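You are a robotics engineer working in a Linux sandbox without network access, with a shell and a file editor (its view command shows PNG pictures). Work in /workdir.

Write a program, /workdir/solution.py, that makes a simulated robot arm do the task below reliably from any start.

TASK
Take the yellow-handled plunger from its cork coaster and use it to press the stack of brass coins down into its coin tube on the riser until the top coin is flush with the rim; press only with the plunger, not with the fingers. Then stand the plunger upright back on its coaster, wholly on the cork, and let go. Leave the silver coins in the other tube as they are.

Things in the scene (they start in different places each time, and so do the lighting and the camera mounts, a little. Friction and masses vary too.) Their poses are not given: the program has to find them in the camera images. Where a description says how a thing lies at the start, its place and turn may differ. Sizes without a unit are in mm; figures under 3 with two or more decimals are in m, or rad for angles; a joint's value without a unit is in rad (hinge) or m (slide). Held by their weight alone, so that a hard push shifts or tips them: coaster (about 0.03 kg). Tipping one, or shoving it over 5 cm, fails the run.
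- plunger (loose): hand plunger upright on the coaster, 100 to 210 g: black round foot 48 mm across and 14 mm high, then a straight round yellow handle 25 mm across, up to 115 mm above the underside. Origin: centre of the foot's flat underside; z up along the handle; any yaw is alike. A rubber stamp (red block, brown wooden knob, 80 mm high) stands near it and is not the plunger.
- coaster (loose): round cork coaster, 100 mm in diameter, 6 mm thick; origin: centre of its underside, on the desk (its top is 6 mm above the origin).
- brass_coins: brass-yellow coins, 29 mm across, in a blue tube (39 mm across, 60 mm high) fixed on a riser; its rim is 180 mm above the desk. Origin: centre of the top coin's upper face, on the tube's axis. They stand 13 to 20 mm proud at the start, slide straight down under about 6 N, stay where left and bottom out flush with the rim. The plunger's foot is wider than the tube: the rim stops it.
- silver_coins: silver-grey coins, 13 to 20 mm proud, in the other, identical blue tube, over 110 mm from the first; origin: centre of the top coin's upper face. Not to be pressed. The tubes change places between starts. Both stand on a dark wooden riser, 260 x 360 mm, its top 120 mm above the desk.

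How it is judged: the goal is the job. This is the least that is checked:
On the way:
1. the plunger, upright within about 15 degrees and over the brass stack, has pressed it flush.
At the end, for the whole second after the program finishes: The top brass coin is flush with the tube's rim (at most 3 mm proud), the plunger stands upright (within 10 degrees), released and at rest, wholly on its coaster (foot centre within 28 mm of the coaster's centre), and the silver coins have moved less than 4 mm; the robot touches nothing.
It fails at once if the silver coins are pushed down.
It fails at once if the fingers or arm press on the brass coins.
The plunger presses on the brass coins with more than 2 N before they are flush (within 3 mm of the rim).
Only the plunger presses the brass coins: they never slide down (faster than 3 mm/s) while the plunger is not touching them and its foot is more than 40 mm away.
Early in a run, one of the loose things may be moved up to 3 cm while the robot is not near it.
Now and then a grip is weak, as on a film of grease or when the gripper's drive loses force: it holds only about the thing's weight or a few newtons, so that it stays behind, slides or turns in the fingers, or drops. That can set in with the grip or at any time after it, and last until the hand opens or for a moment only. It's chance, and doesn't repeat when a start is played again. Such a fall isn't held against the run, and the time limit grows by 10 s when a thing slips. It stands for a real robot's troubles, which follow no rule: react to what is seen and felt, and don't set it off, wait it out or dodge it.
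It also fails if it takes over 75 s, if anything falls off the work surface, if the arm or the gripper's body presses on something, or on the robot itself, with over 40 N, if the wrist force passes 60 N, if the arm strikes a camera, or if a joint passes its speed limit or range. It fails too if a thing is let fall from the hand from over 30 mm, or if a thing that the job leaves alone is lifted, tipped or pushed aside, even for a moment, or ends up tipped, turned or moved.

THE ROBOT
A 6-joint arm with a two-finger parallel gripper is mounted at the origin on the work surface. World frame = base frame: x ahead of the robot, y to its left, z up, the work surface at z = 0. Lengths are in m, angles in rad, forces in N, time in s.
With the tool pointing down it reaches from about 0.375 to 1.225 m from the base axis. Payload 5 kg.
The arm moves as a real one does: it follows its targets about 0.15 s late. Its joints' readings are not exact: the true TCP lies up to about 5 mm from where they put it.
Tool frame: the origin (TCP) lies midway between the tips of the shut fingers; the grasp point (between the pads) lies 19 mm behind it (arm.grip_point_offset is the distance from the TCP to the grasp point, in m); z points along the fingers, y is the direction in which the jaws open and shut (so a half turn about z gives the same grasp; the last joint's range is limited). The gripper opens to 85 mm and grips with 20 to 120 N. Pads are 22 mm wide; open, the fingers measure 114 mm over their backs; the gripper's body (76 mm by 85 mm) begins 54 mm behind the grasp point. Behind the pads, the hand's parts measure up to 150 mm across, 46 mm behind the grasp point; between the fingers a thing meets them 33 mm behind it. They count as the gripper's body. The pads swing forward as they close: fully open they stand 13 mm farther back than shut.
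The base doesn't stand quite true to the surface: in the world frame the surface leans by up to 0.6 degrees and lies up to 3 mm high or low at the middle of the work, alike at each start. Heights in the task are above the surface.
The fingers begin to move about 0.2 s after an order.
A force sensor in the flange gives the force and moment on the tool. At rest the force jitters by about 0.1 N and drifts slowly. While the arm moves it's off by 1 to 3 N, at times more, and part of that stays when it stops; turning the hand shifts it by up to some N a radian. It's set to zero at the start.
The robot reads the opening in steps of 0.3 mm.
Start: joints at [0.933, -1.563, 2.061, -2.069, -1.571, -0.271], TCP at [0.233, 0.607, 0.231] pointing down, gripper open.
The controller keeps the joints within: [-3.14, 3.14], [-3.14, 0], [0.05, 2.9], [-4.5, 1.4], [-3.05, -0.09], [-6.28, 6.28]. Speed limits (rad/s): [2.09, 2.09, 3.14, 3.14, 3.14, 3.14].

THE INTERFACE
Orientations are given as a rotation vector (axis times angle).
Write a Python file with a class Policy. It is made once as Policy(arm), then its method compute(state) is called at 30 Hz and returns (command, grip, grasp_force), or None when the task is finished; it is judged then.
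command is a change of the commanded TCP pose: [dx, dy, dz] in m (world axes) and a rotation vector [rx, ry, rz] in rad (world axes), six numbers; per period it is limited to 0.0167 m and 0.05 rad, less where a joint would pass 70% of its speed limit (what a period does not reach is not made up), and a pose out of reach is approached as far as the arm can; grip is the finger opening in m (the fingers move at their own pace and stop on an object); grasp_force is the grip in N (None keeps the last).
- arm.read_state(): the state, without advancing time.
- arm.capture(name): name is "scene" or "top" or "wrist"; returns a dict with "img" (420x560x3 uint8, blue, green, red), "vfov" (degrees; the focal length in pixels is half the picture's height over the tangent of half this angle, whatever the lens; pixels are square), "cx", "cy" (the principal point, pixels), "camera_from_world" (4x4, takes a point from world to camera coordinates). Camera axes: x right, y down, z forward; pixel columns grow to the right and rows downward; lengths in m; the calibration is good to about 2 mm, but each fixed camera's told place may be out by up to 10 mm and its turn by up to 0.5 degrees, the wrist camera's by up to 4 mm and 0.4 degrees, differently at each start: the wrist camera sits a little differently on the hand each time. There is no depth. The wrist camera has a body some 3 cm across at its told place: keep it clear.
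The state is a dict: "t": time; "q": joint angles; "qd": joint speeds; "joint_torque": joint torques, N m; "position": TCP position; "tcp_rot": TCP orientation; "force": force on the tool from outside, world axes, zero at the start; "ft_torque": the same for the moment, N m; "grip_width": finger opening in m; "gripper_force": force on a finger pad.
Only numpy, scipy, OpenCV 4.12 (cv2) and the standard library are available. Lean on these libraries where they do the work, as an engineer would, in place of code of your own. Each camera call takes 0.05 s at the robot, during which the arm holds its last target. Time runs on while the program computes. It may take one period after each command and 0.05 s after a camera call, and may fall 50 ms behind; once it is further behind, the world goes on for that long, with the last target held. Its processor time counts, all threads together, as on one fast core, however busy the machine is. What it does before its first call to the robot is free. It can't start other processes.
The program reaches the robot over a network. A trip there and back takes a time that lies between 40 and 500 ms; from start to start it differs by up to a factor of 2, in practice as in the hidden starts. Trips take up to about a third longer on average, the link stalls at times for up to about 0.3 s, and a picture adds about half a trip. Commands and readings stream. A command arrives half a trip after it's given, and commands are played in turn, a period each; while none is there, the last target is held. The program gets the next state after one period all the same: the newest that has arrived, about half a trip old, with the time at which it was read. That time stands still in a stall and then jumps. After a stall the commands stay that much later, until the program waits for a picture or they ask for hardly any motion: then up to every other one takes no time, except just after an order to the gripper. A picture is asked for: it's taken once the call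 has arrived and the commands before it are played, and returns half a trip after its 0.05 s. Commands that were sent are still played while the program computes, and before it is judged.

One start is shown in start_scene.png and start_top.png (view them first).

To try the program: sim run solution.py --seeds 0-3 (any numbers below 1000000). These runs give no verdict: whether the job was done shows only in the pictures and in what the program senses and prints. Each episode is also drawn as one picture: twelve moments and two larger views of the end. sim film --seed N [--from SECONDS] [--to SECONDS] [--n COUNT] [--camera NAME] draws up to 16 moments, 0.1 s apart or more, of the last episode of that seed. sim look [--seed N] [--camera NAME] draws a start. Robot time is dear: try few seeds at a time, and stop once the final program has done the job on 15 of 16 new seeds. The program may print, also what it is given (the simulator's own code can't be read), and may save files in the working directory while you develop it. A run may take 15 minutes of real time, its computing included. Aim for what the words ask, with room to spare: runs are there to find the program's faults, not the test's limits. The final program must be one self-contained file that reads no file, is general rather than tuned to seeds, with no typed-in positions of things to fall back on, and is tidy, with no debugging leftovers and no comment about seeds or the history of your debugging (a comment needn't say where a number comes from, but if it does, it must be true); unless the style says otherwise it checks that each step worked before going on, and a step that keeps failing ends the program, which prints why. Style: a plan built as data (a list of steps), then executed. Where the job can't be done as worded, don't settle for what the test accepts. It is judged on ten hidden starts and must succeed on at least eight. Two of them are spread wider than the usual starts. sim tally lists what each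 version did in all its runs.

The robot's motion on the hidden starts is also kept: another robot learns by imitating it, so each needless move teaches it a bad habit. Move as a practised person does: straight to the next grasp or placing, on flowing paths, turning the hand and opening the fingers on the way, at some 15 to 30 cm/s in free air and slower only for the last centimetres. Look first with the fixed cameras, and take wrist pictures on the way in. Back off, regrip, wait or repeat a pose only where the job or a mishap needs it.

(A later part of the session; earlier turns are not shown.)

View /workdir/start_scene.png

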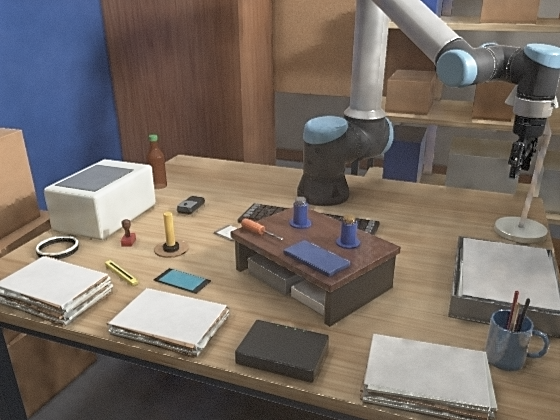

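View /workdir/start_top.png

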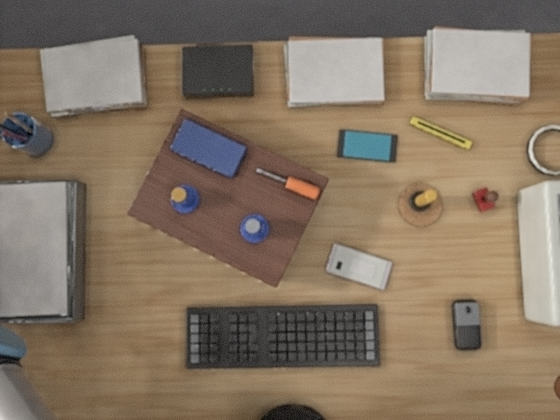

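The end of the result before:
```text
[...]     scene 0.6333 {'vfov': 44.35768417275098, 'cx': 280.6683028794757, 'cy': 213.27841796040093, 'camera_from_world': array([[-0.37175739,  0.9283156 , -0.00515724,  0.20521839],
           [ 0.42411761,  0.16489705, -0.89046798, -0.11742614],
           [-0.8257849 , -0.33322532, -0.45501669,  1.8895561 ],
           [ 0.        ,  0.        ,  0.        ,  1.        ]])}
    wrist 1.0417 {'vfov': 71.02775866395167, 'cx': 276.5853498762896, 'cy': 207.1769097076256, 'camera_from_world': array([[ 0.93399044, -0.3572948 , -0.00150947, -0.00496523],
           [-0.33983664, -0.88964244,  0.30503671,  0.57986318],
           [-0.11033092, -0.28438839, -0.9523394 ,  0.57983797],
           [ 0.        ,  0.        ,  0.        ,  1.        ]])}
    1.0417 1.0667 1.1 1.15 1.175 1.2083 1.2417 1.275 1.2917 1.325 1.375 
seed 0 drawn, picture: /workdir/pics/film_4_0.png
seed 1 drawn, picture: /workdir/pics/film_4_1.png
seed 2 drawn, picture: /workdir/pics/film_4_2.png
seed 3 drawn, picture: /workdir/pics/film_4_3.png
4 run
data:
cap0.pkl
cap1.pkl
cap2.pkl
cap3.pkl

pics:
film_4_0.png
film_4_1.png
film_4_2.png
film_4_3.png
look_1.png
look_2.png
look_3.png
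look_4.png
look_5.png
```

```bash
cd /workdir; cat > v.py <<'E'
import pickle,cv2,numpy as np
from scipy.spatial.transform import Rotation as R
ims=[]
for k in range(4):
    d=pickle.load(open(f'data/cap{k}.pkl','rb'))
    ims.append(cv2.resize(d['top']['img'],None,fx=1.7,fy=1.7,interpolation=cv2.INTER_CUBIC))
    for c in ('top','scene','wrist'):
        T=np.linalg.inv(d[c]['camera_from_world']); print(c,T[:3,3])
    Tt=np.eye(4);Tt[:3,:3]=R.from_rotvec(d['st']['tcp_rot']).as_matrix();Tt[:3,3]=d['st']['position']
    print(np.round(np.linalg.inv(Tt)@T,4), Tt)
cv2.imwrite('pics/v.png',np.vstack([np.hstack(ims[:2]),np.hstack(ims[2:])]))
E
python3 v.py; for s in 10 11 12 13 14 15 16 17 18 19 20 21; do sim look --seed $s --camera top; sim look --seed $s --camera scene; done
```

View /workdir/pics/v.png

View /workdir/pics/film_4_0.png

```text
top [ 0.36305086 -0.00321637  1.28520328]
scene [1.6726124  0.44358482 0.73050422]
wrist [0.26567515 0.6789968  0.37531706]
[[ 0.0014 -0.9523 -0.3051  0.0791]
 [ 1.      0.0018 -0.001   0.0045]
 [ 0.0015 -0.3051  0.9523 -0.144 ]
 [ 0.      0.      0.      1.    ]] [[ 3.58632941e-01  9.33478661e-01  6.00776203e-05  2.33120153e-01]
 [ 9.33478657e-01 -3.58632946e-01  8.55555520e-05  6.06782021e-01]
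 [ 1.01410096e-04  2.53981371e-05 -9.99999995e-01  2.31339603e-01]
 [ 0.00000000e+00  0.00000000e+00  0.00000000e+00  1.00000000e+00]]
top [ 0.38562881 -0.01518143  1.26739823]
scene [1.66779293 0.46355212 0.77280927]
wrist [0.26566982 0.67899919 0.37531143]
[[ 0.0014 -0.9523 -0.3051  0.0791]
 [ 1.      0.0018 -0.001   0.0045]
 [ 0.0015 -0.3051  0.9523 -0.144 ]
 [ 0.      0.      0.      1.    ]] [[ 3.58601550e-01  9.33490721e-01  4.67821560e-05  2.33120277e-01]
 [ 9.33490720e-01 -3.58601552e-01  5.79143758e-05  6.06757873e-01]
 [ 7.08386862e-05  2.29025235e-05 -9.99999997e-01  2.31331169e-01]
 [ 0.00000000e+00  0.00000000e+00  0.00000000e+00  1.00000000e+00]]
top [ 0.3904816  -0.00478861  1.29523018]
scene [1.68646084 0.45850373 0.7562737 ]
wrist [0.26567029 0.67899603 0.3753155 ]
[[ 0.0014 -0.9523 -0.3051  0.0791]
 [ 1.      0.0018 -0.001   0.0045]
 [ 0.0015 -0.3051  0.9523 -0.144 ]
 [ 0.      0.      0.      1.    ]] [[ 3.58615709e-01  9.33485282e-01  3.44761121e-05  2.33108642e-01]
 [ 9.33485277e-01 -3.58615710e-01  9.72221546e-05  6.06787975e-01]
 [ 1.03119126e-04 -2.68244877e-06 -9.99999995e-01  2.31344053e-01]
 [ 0.00000000e+00  0.00000000e+00  0.00000000e+00  1.00000000e+00]]
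top [0.37791771 0.01176099 1.2951847 ]
scene [1.68594609 0.47305109 0.75480132]
wrist [0.26567495 0.6789933  0.37532128]
[[ 0.0014 -0.9523 -0.3051  0.0791]
 [ 1.      0.0018 -0.001   0.0045]
 [ 0.0015 -0.3051  0.9523 -0.144 ]
 [ 0.      0.      0.      1.    ]] [[ 3.58622567e-01  9.33482646e-01  5.87190367e-05  2.33101071e-01]
 [ 9.33482646e-01 -3.58622570e-01  4.63713111e-05  6.06774384e-01]
 [ 6.43447860e-05  3.81834031e-05 -9.99999997e-01  2.31328777e-01]
 [ 0.00000000e+00  0.00000000e+00  0.00000000e+00  1.00000000e+00]]
picture: /workdir/pics/look_6.png
picture: /workdir/pics/look_7.png
picture: /workdir/pics/look_8.png
picture: /workdir/pics/look_9.png
picture: /workdir/pics/look_10.png
picture: /workdir/pics/look_11.png
picture: /workdir/pics/look_12.png
picture: /workdir/pics/look_13.png
picture: /workdir/pics/look_14.png
picture: /workdir/pics/look_15.png
picture: /workdir/pics/look_16.png
picture: /workdir/pics/look_17.png
picture: /workdir/pics/look_18.png
picture: /workdir/pics/look_19.png
picture: /workdir/pics/look_20.png
picture: /workdir/pics/look_21.png
picture: /workdir/pics/look_22.png
picture: /workdir/pics/look_23.png
picture: /workdir/pics/look_24.png
picture: /workdir/pics/look_25.png
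picture: /workdir/pics/look_26.png
picture: /workdir/pics/look_27.png
picture: /workdir/pics/look_28.png
picture: /workdir/pics/look_29.png
```

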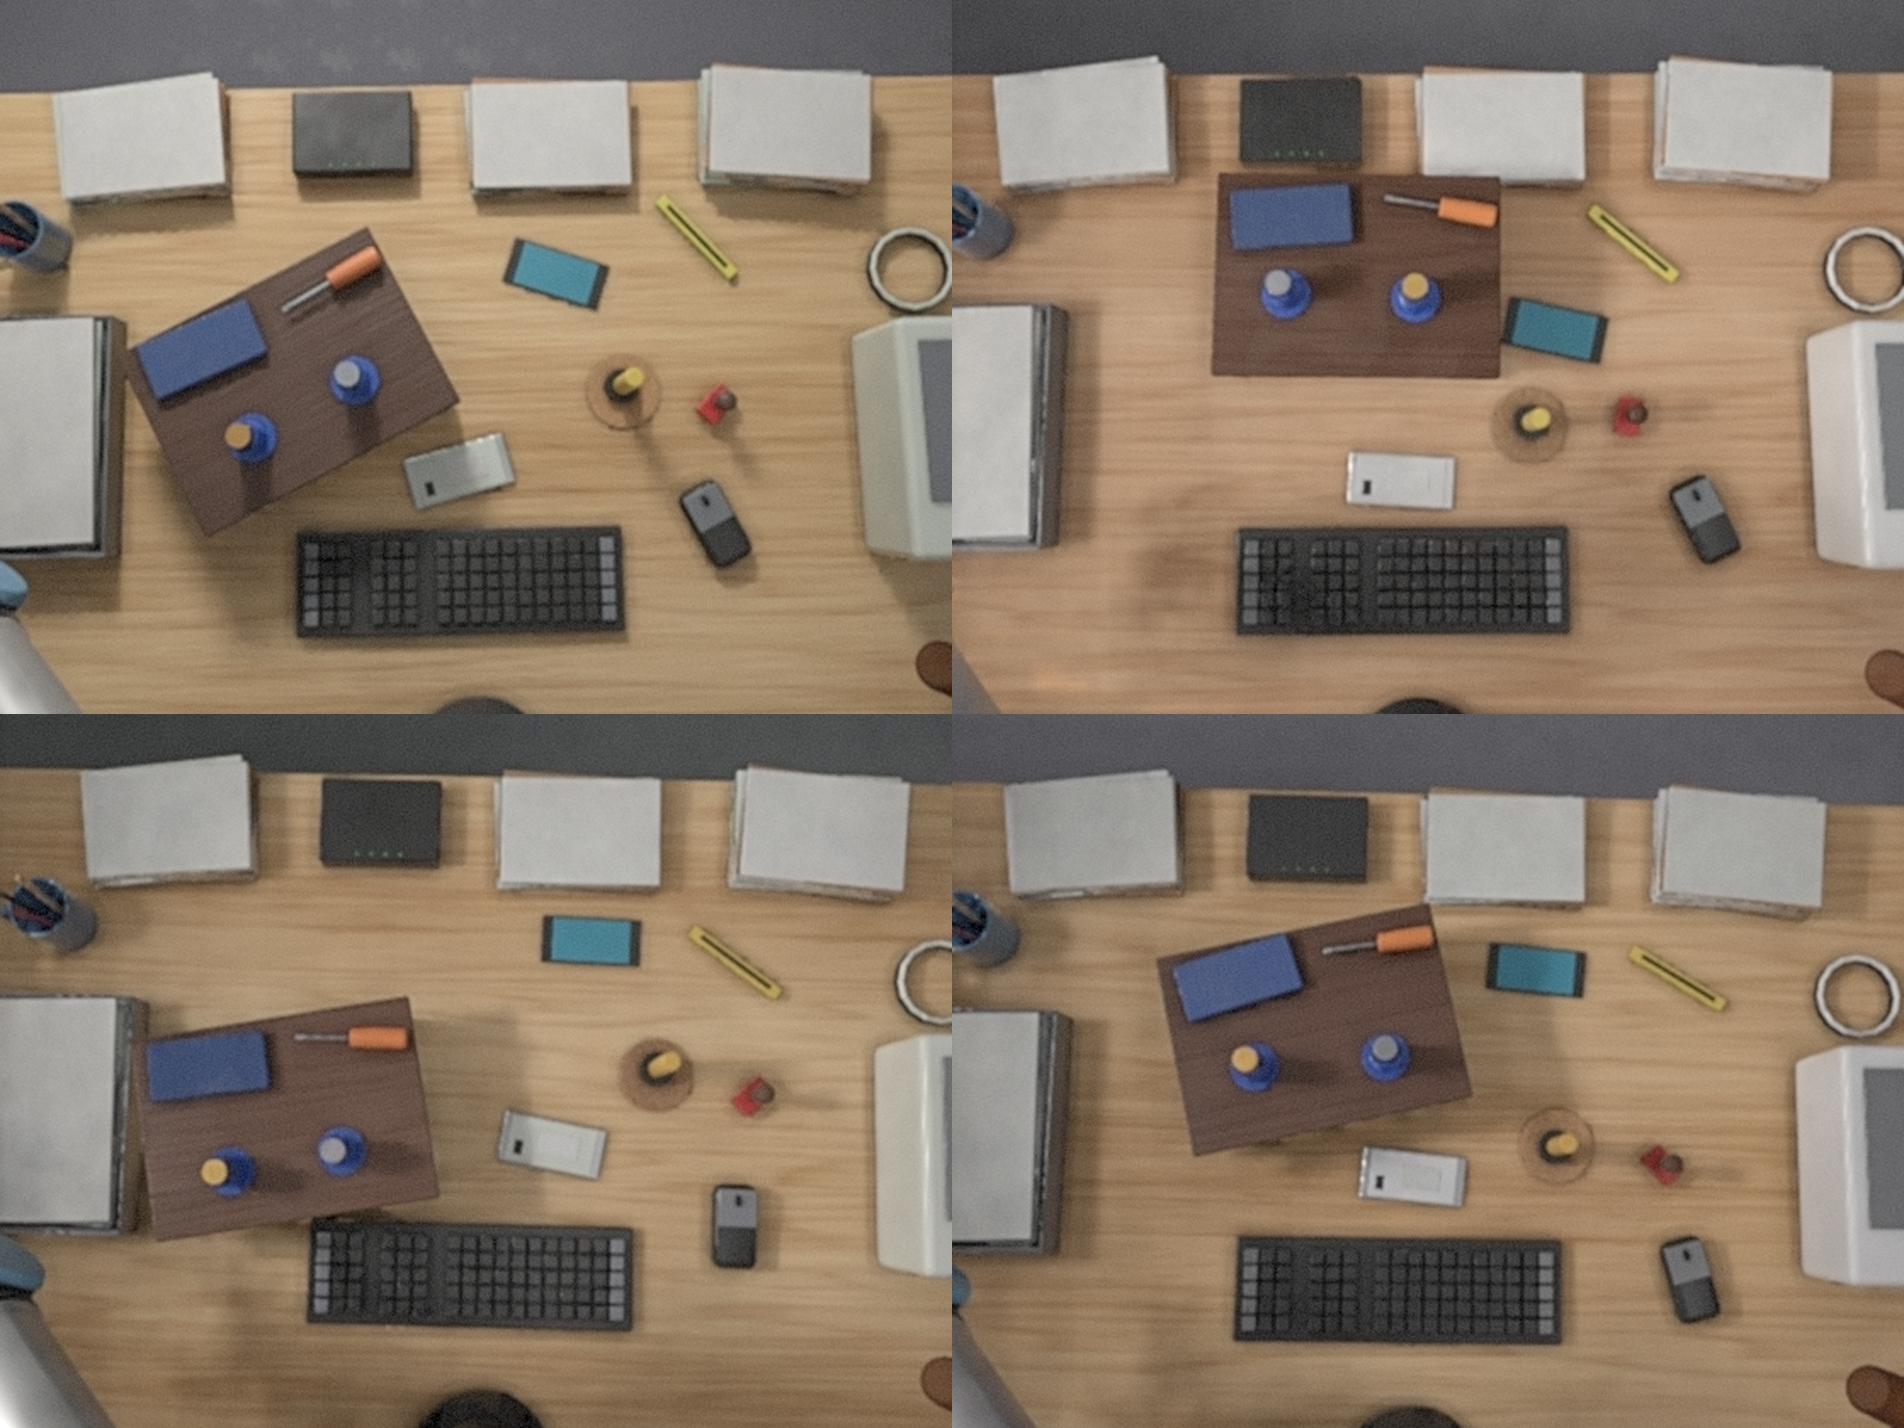

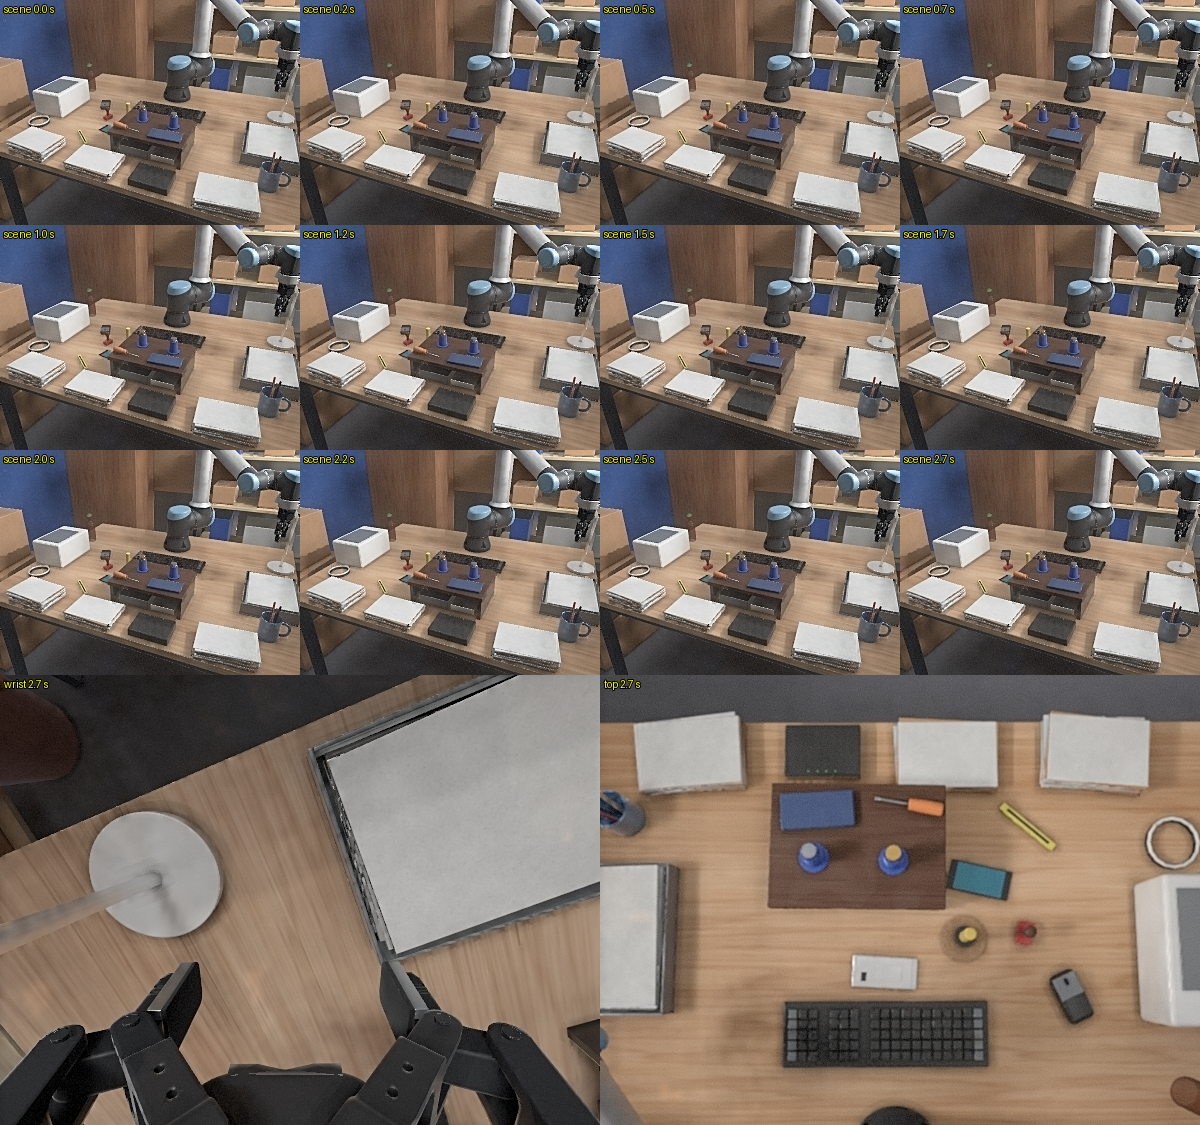

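```bash
cd /workdir; python3 -c "
import cv2,numpy as np
for o,n in((6,'t'),(7,'s')):
  im=[cv2.imread(f'pics/look_{o+2*i}.png') for i in range(12)]
  cv2.imwrite(f'pics/v{n}.png',np.vstack([np.hstack(im[i*3:i*3+3]) for i in range(4)]))
"
```

View /workdir/pics/vt.png

View /workdir/pics/vs.png

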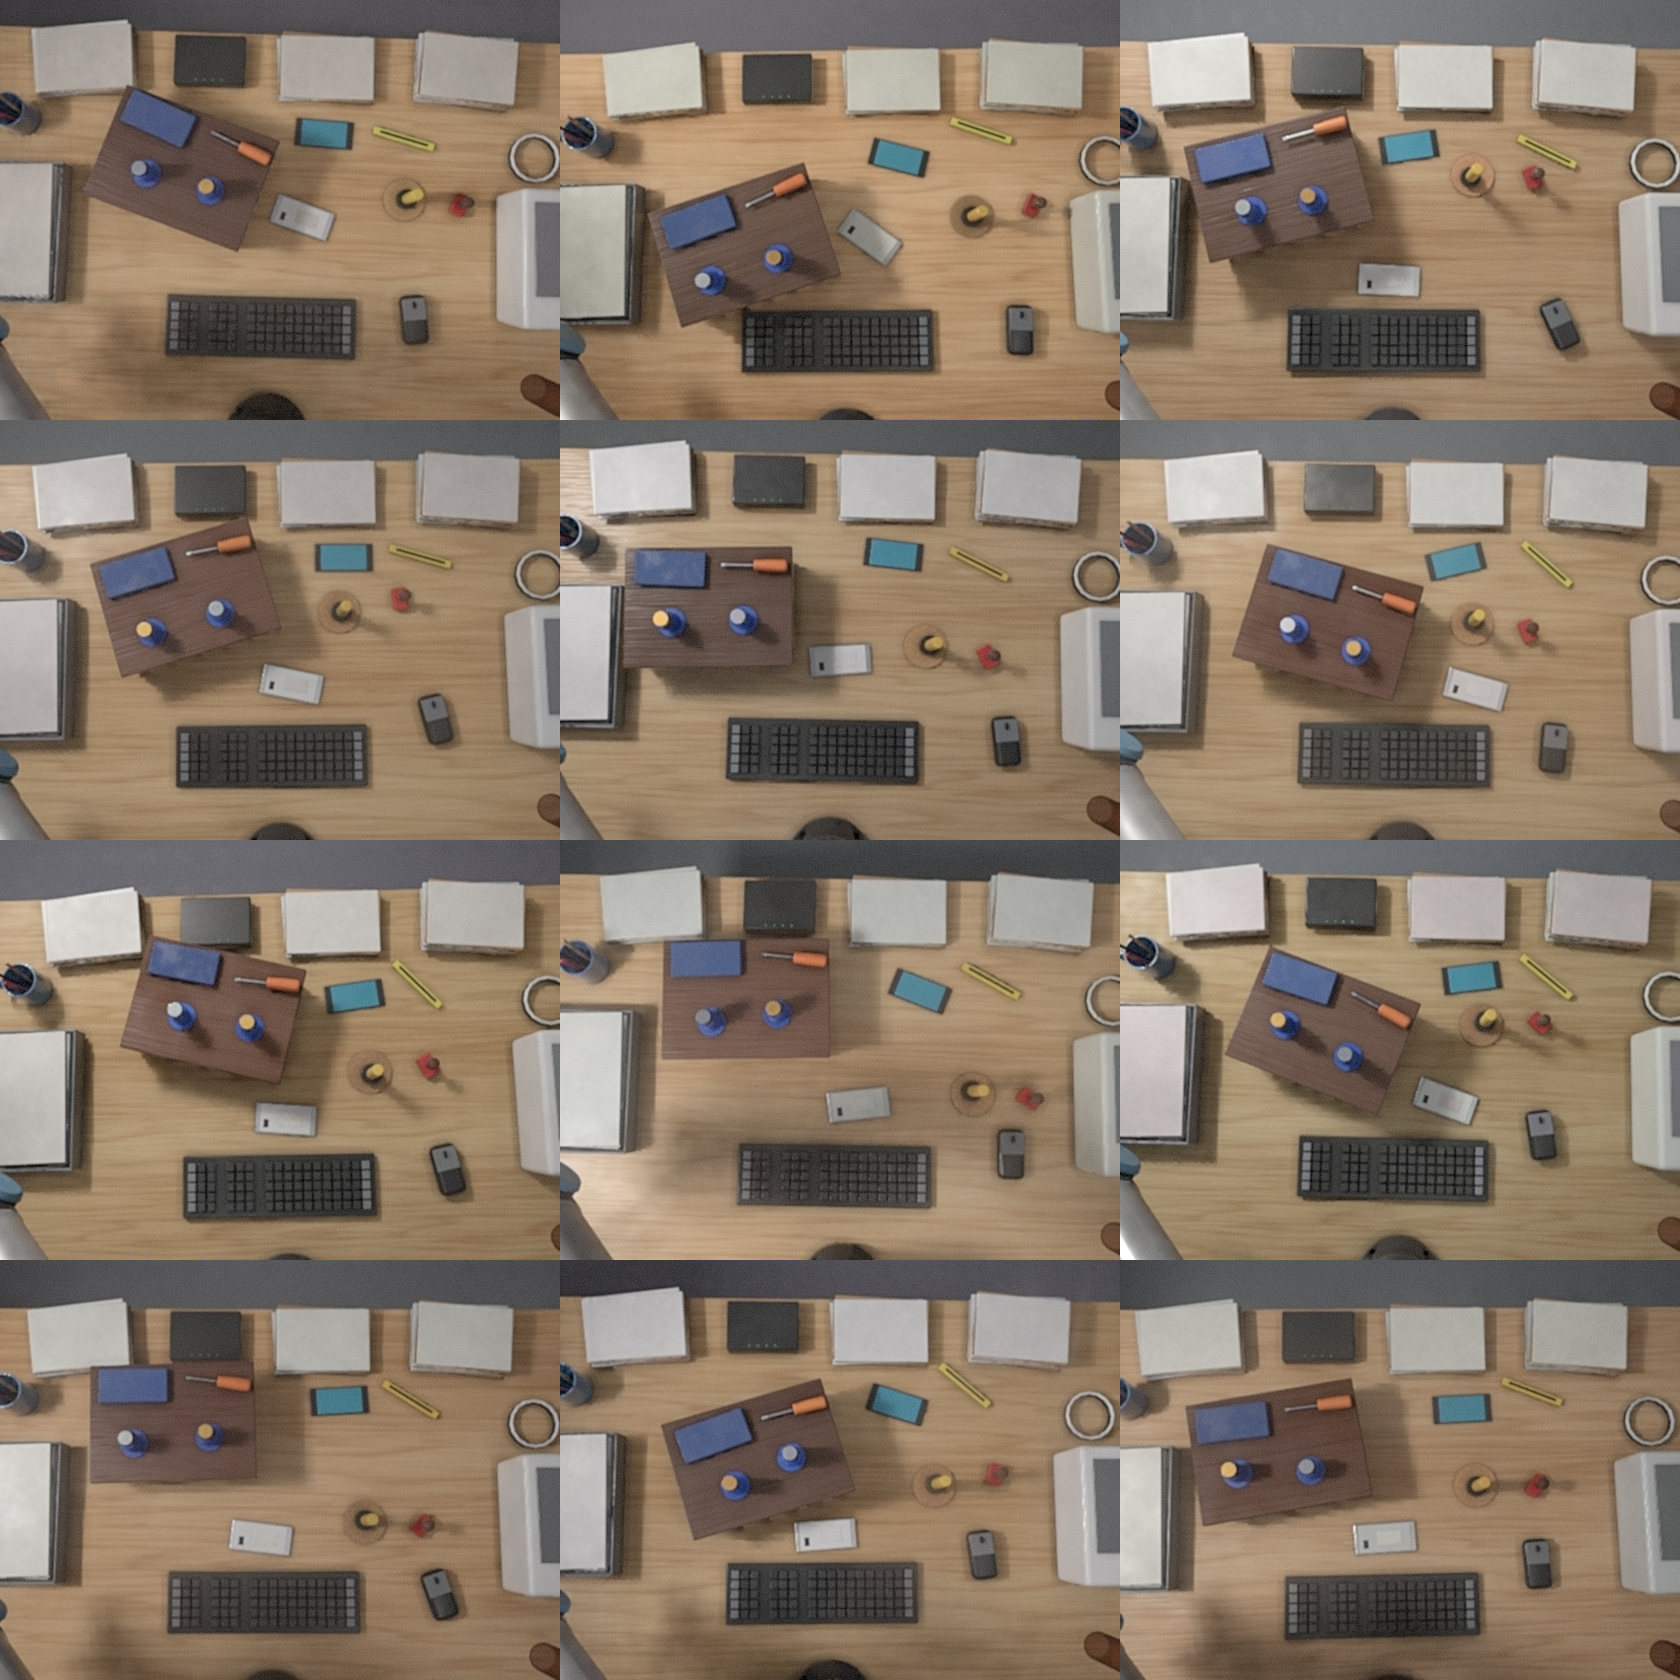

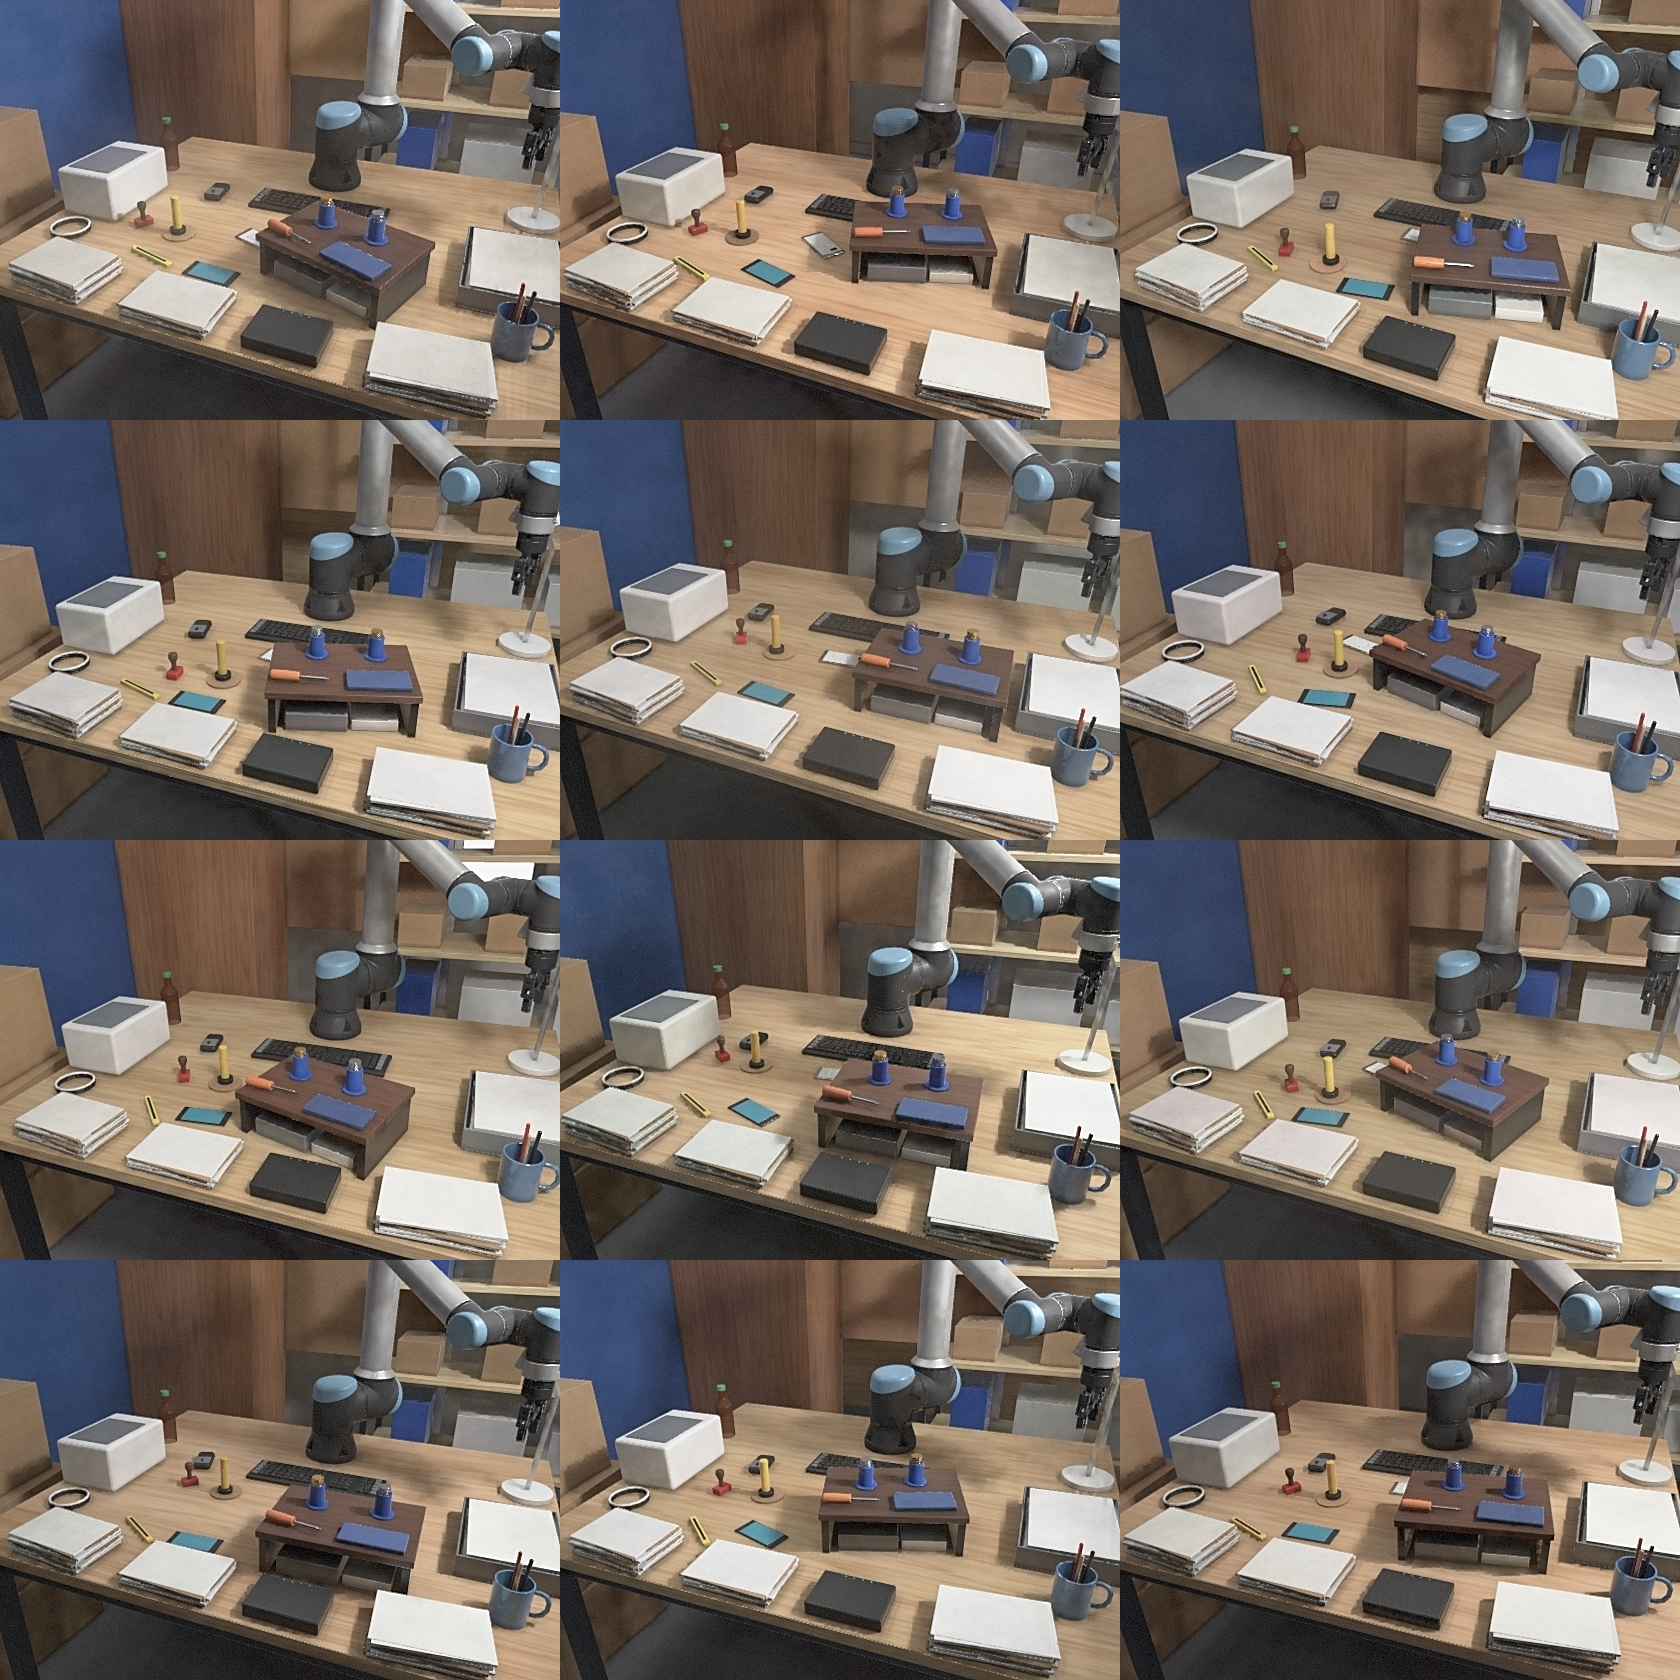

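```bash
cd /workdir; cat > v.py <<'E'
import pickle,cv2,numpy as np
ims=[cv2.imread(f'pics/look_{6+2*i}.png') for i in range(12)]
out=[]
for im in [ims[i] for i in (0,1,2,4,7,8)]:
    f=cv2.GaussianBlur(im,(0,0),0.8).astype(np.float32)[90:330,60:500]
    b,g,r=cv2.split(f)
    Y=(np.minimum(r,g*1.1)-b)/(np.maximum(r,g)+25)
    B=(b-np.maximum(r,g))/(b+25)
    out.append(np.hstack([f,cv2.applyColorMap(np.clip(Y*400,0,255).astype(np.uint8),cv2.COLORMAP_TURBO),cv2.applyColorMap(np.clip(B*400,0,255).astype(np.uint8),cv2.COLORMAP_TURBO),
     cv2.applyColorMap(np.clip((g-b)/(r-b+10)*255,0,255).astype(np.uint8),cv2.COLORMAP_TURBO)]))
cv2.imwrite('pics/v.png',np.vstack(out).astype(np.uint8))
E
python3 v.py
```

View /workdir/pics/v.png

```text
/workdir/v.py:10: RuntimeWarning: divide by zero encountered in divide
  cv2.applyColorMap(np.clip((g-b)/(r-b+10)*255,0,255).astype(np.uint8),cv2.COLORMAP_TURBO)]))
```

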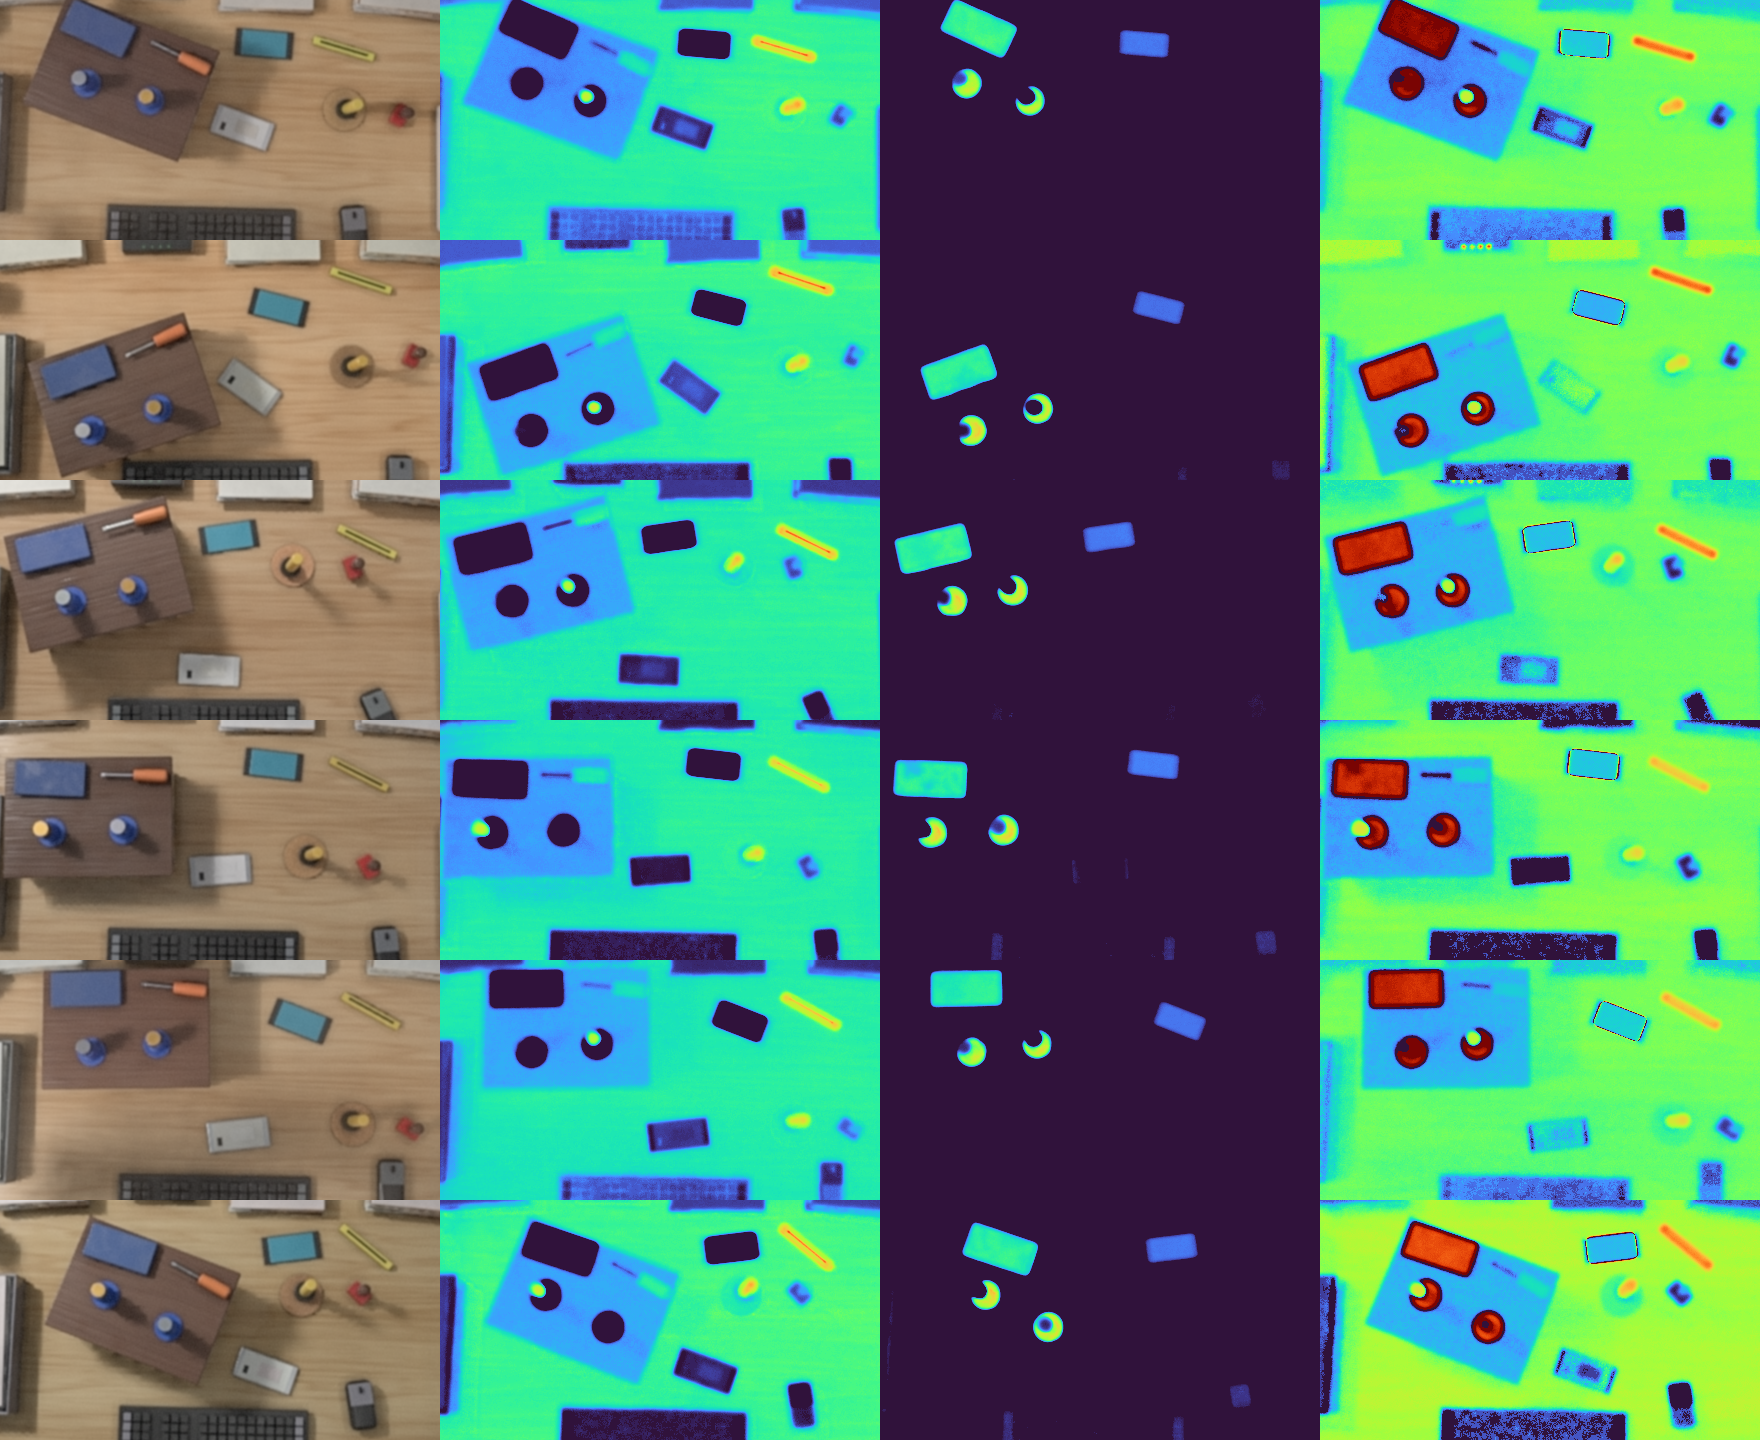

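```bash
cd /workdir; cat > ex.py <<'E'
import numpy as np, cv2, pickle, os
from scipy.spatial.transform import Rotation as R
DT=1/30
class View:
    def __init__(s,c):
        s.img=c['img']; s.f=210/np.tan(np.radians(c['vfov'])/2); s.c=np.array([c['cx'],c['cy']]); s.T=c['camera_from_world']; s.o=-s.T[:3,:3].T@s.T[:3,3]
        b,g,r=cv2.split(cv2.GaussianBlur(s.img,(0,0),0.8).astype(np.float32))
        s.Y=(np.minimum(r,g*1.1)-b)/(np.maximum(r,g)+25); s.B=(b-np.maximum(r,g))/(b+25)
    def proj(s,P):
        q=np.asarray(P)@s.T[:3,:3].T+s.T[:3,3]; return q[...,:2]/q[...,2:]*s.f+s.c
    def hit(s,uv,z):
        d=s.T[:3,:3].T@np.r_[(np.array(uv)-s.c)/s.f,1]; return s.o+d*(z-s.o[2])/d[2]
def top(v):
    cs,_=cv2.findContours((v.B>0.25).astype(np.uint8),cv2.RETR_EXTERNAL,cv2.CHAIN_APPROX_NONE)
    T=[]
    for c in cs:
        uv,r=cv2.minEnclosingCircle(c)
        if 11<r<18 and cv2.contourArea(c)>200:
            p=v.hit(uv,0.125); q=v.proj([p[0],p[1],0.197]); T.append((cv2.getRectSubPix(v.Y,(5,5),tuple(q)).mean(),p))
    T.sort(key=lambda t:-t[0])
    cs,_=cv2.findContours((v.Y>np.median(v.Y[120:300,300:500])+0.1).astype(np.uint8),cv2.RETR_EXTERNAL,cv2.CHAIN_APPROX_NONE)
    P=[]
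    for c in cs:
        uv,r=cv2.minEnclosingCircle(c); p=v.hit(uv,0.075)
        if 6<r<20 and min(np.linalg.norm((p-t[1])[:2]) for t in T)>0.08: P.append((cv2.contourArea(c),p))
    P.sort(key=lambda t:-t[0]); print(T,P)
    return T[0][1],P[0][1]
def down(y): return R.from_euler('z',y)*R.from_euler('x',np.pi)
class Policy:
    def __init__(s,arm):
        s.arm=arm; s.st=arm.read_state(); s.p=s.st['position'].copy(); s.R=R.from_rotvec(s.st['tcp_rot']); s.g=0.085; s.F=60; s.log=[]; s.pics=[]; s.gen=s.run(); s.tag=''
    def cap(s,n='wrist'):
        c=s.arm.capture(n); s.pics.append((n,c,s.arm.read_state())); return View(c)
    def to(s,p,Rn=None):
        Rn=s.R if Rn is None else Rn
        d=np.r_[p-s.p,(Rn*s.R.inv()).as_rotvec()]; s.p=np.array(p); s.R=Rn; return d
    def move(s,p,Rn=None,v=0.25):
        p=np.array(p,float);p0=s.p.copy();R0=s.R; w=np.zeros(3) if Rn is None else (Rn*R0.inv()).as_rotvec()
        n=int(max(np.linalg.norm(p-p0)/v*1.5,0.4)/DT)
        for i in range(1,n+1):
            u=i/n;u=u*u*(3-2*u); yield s.to(p0+(p-p0)*u,R.from_rotvec(w*u)*R0)
    def wait(s,t):
        for i in range(int(t/DT)): yield np.zeros(6)
    def run(s):
        b,p=top(s.cap('top')); s.cap('scene')
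        s.g=0.06
        yield from s.move([b[0],b[1]-0.03,0.27],down(np.pi/2)); s.cap()
        yield from s.move([p[0],p[1],0.26])
        yield from s.move([p[0],p[1],0.17]); yield from s.wait(.3); v=s.cap()
        m=(v.Y>np.median(v.Y)+0.12).astype(np.uint8); n,l,stt,cen=cv2.connectedComponentsWithStats(m)
        q=v.proj([p[0],p[1],0.09]); k=min([i for i in range(1,n) if stt[i,4]>500],key=lambda i:np.linalg.norm(cen[i]-q))
        ys,xs=np.nonzero(l==k); yb=ys.max(); rr=v.f*0.0125/0.2
        p2=v.hit([xs[ys>yb-rr*1.2].mean(),yb-rr],0.121); print('wrist',p2,p); p=p2
        s.tag='desc'
        yield from s.move([p[0],p[1],0.080],v=0.12); yield from s.wait(.2); s.cap()
        s.tag='close'; s.g=0.0; yield from s.wait(1.5); s.cap()
        s.tag='lift'; yield from s.move([p[0],p[1],0.31]); s.cap()
        s.tag='carry'; yield from s.move([b[0],b[1]-0.06,0.31]); s.cap(); s.cap('scene'); s.cap('top')
        yield from s.move([b[0],b[1]-0.04,0.295]); s.cap()
        yield from s.move([b[0],b[1],0.29]); yield from s.wait(.5); s.cap()
        s.tag='press'; f0=s.st['force'][2]
        while s.st['force'][2]-f0<16 and s.p[2]>0.24: yield s.to(s.p-[0,0,0.005*DT])
        s.tag='hold'; yield from s.wait(.6); s.cap(); s.cap('scene')
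        s.tag='up'; yield from s.move([b[0],b[1],0.29]);yield from s.move([b[0],b[1]-0.05,0.31]); s.cap()
        yield from s.move([p[0],p[1],0.31]); yield from s.move([p[0],p[1],0.15]); s.cap(); yield from s.move([p[0],p[1],0.09]); yield from s.wait(.5); s.cap()
        s.tag='place'; f0=s.st['force'][2]
        while s.st['force'][2]-f0<5 and s.p[2]>0.06: yield s.to(s.p-[0,0,0.005*DT])
        s.tag='open'; s.g=0.06; yield from s.wait(1); yield from s.move([p[0],p[1],0.17]); s.cap()
    def compute(s,st):
        s.st=st; d=next(s.gen,None); s.log.append((s.tag,st,s.p.copy()))
        if d is None:
            pickle.dump((s.log,s.pics),open(f'/workdir/data/ex{len(os.listdir("/workdir/data"))}.pkl','wb')); return None
        return d,s.g,s.F
E
sim run ex.py --seeds 0-1; ls data
```

```text
seed 0: ran (35.59 s)
  peaks (forces smoothed over 0.04 s; joint_speed as a share of its limit): {'wrist_N': 50.98, 'joint_speed': 0.24}
  printed:
    [(np.float32(0.3578189), array([0.60733646, 0.00126071, 0.125     ])), (np.float32(-0.01713683), array([0.61374239, 0.16223498, 0.125     ]))] [(133.0, array([ 0.45889626, -0.15374413,  0.075     ]))]
    wrist [ 0.45166995 -0.1509753   0.121     ] [ 0.45889626 -0.15374413  0.075     ]
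seed 1: ran (37.11 s)
  peaks (forces smoothed over 0.04 s; joint_speed as a share of its limit): {'wrist_N': 34.2, 'joint_speed': 0.26}
  printed:
    [(np.float32(0.33384204), array([0.428879  , 0.28557292, 0.125     ])), (np.float32(-0.028672365), array([0.49833216, 0.15765008, 0.125     ]))] [(119.5, array([ 0.49856932, -0.19383989,  0.075     ]))]
    wrist [ 0.4986739  -0.20418384  0.121     ] [ 0.49856932 -0.19383989  0.075     ]
seed 0 drawn, picture: /workdir/pics/film_6_0.png
seed 1 drawn, picture: /workdir/pics/film_6_1.png
2 run
cap0.pkl
cap1.pkl
cap2.pkl
cap3.pkl
ex4.pkl
ex5.pkl
```

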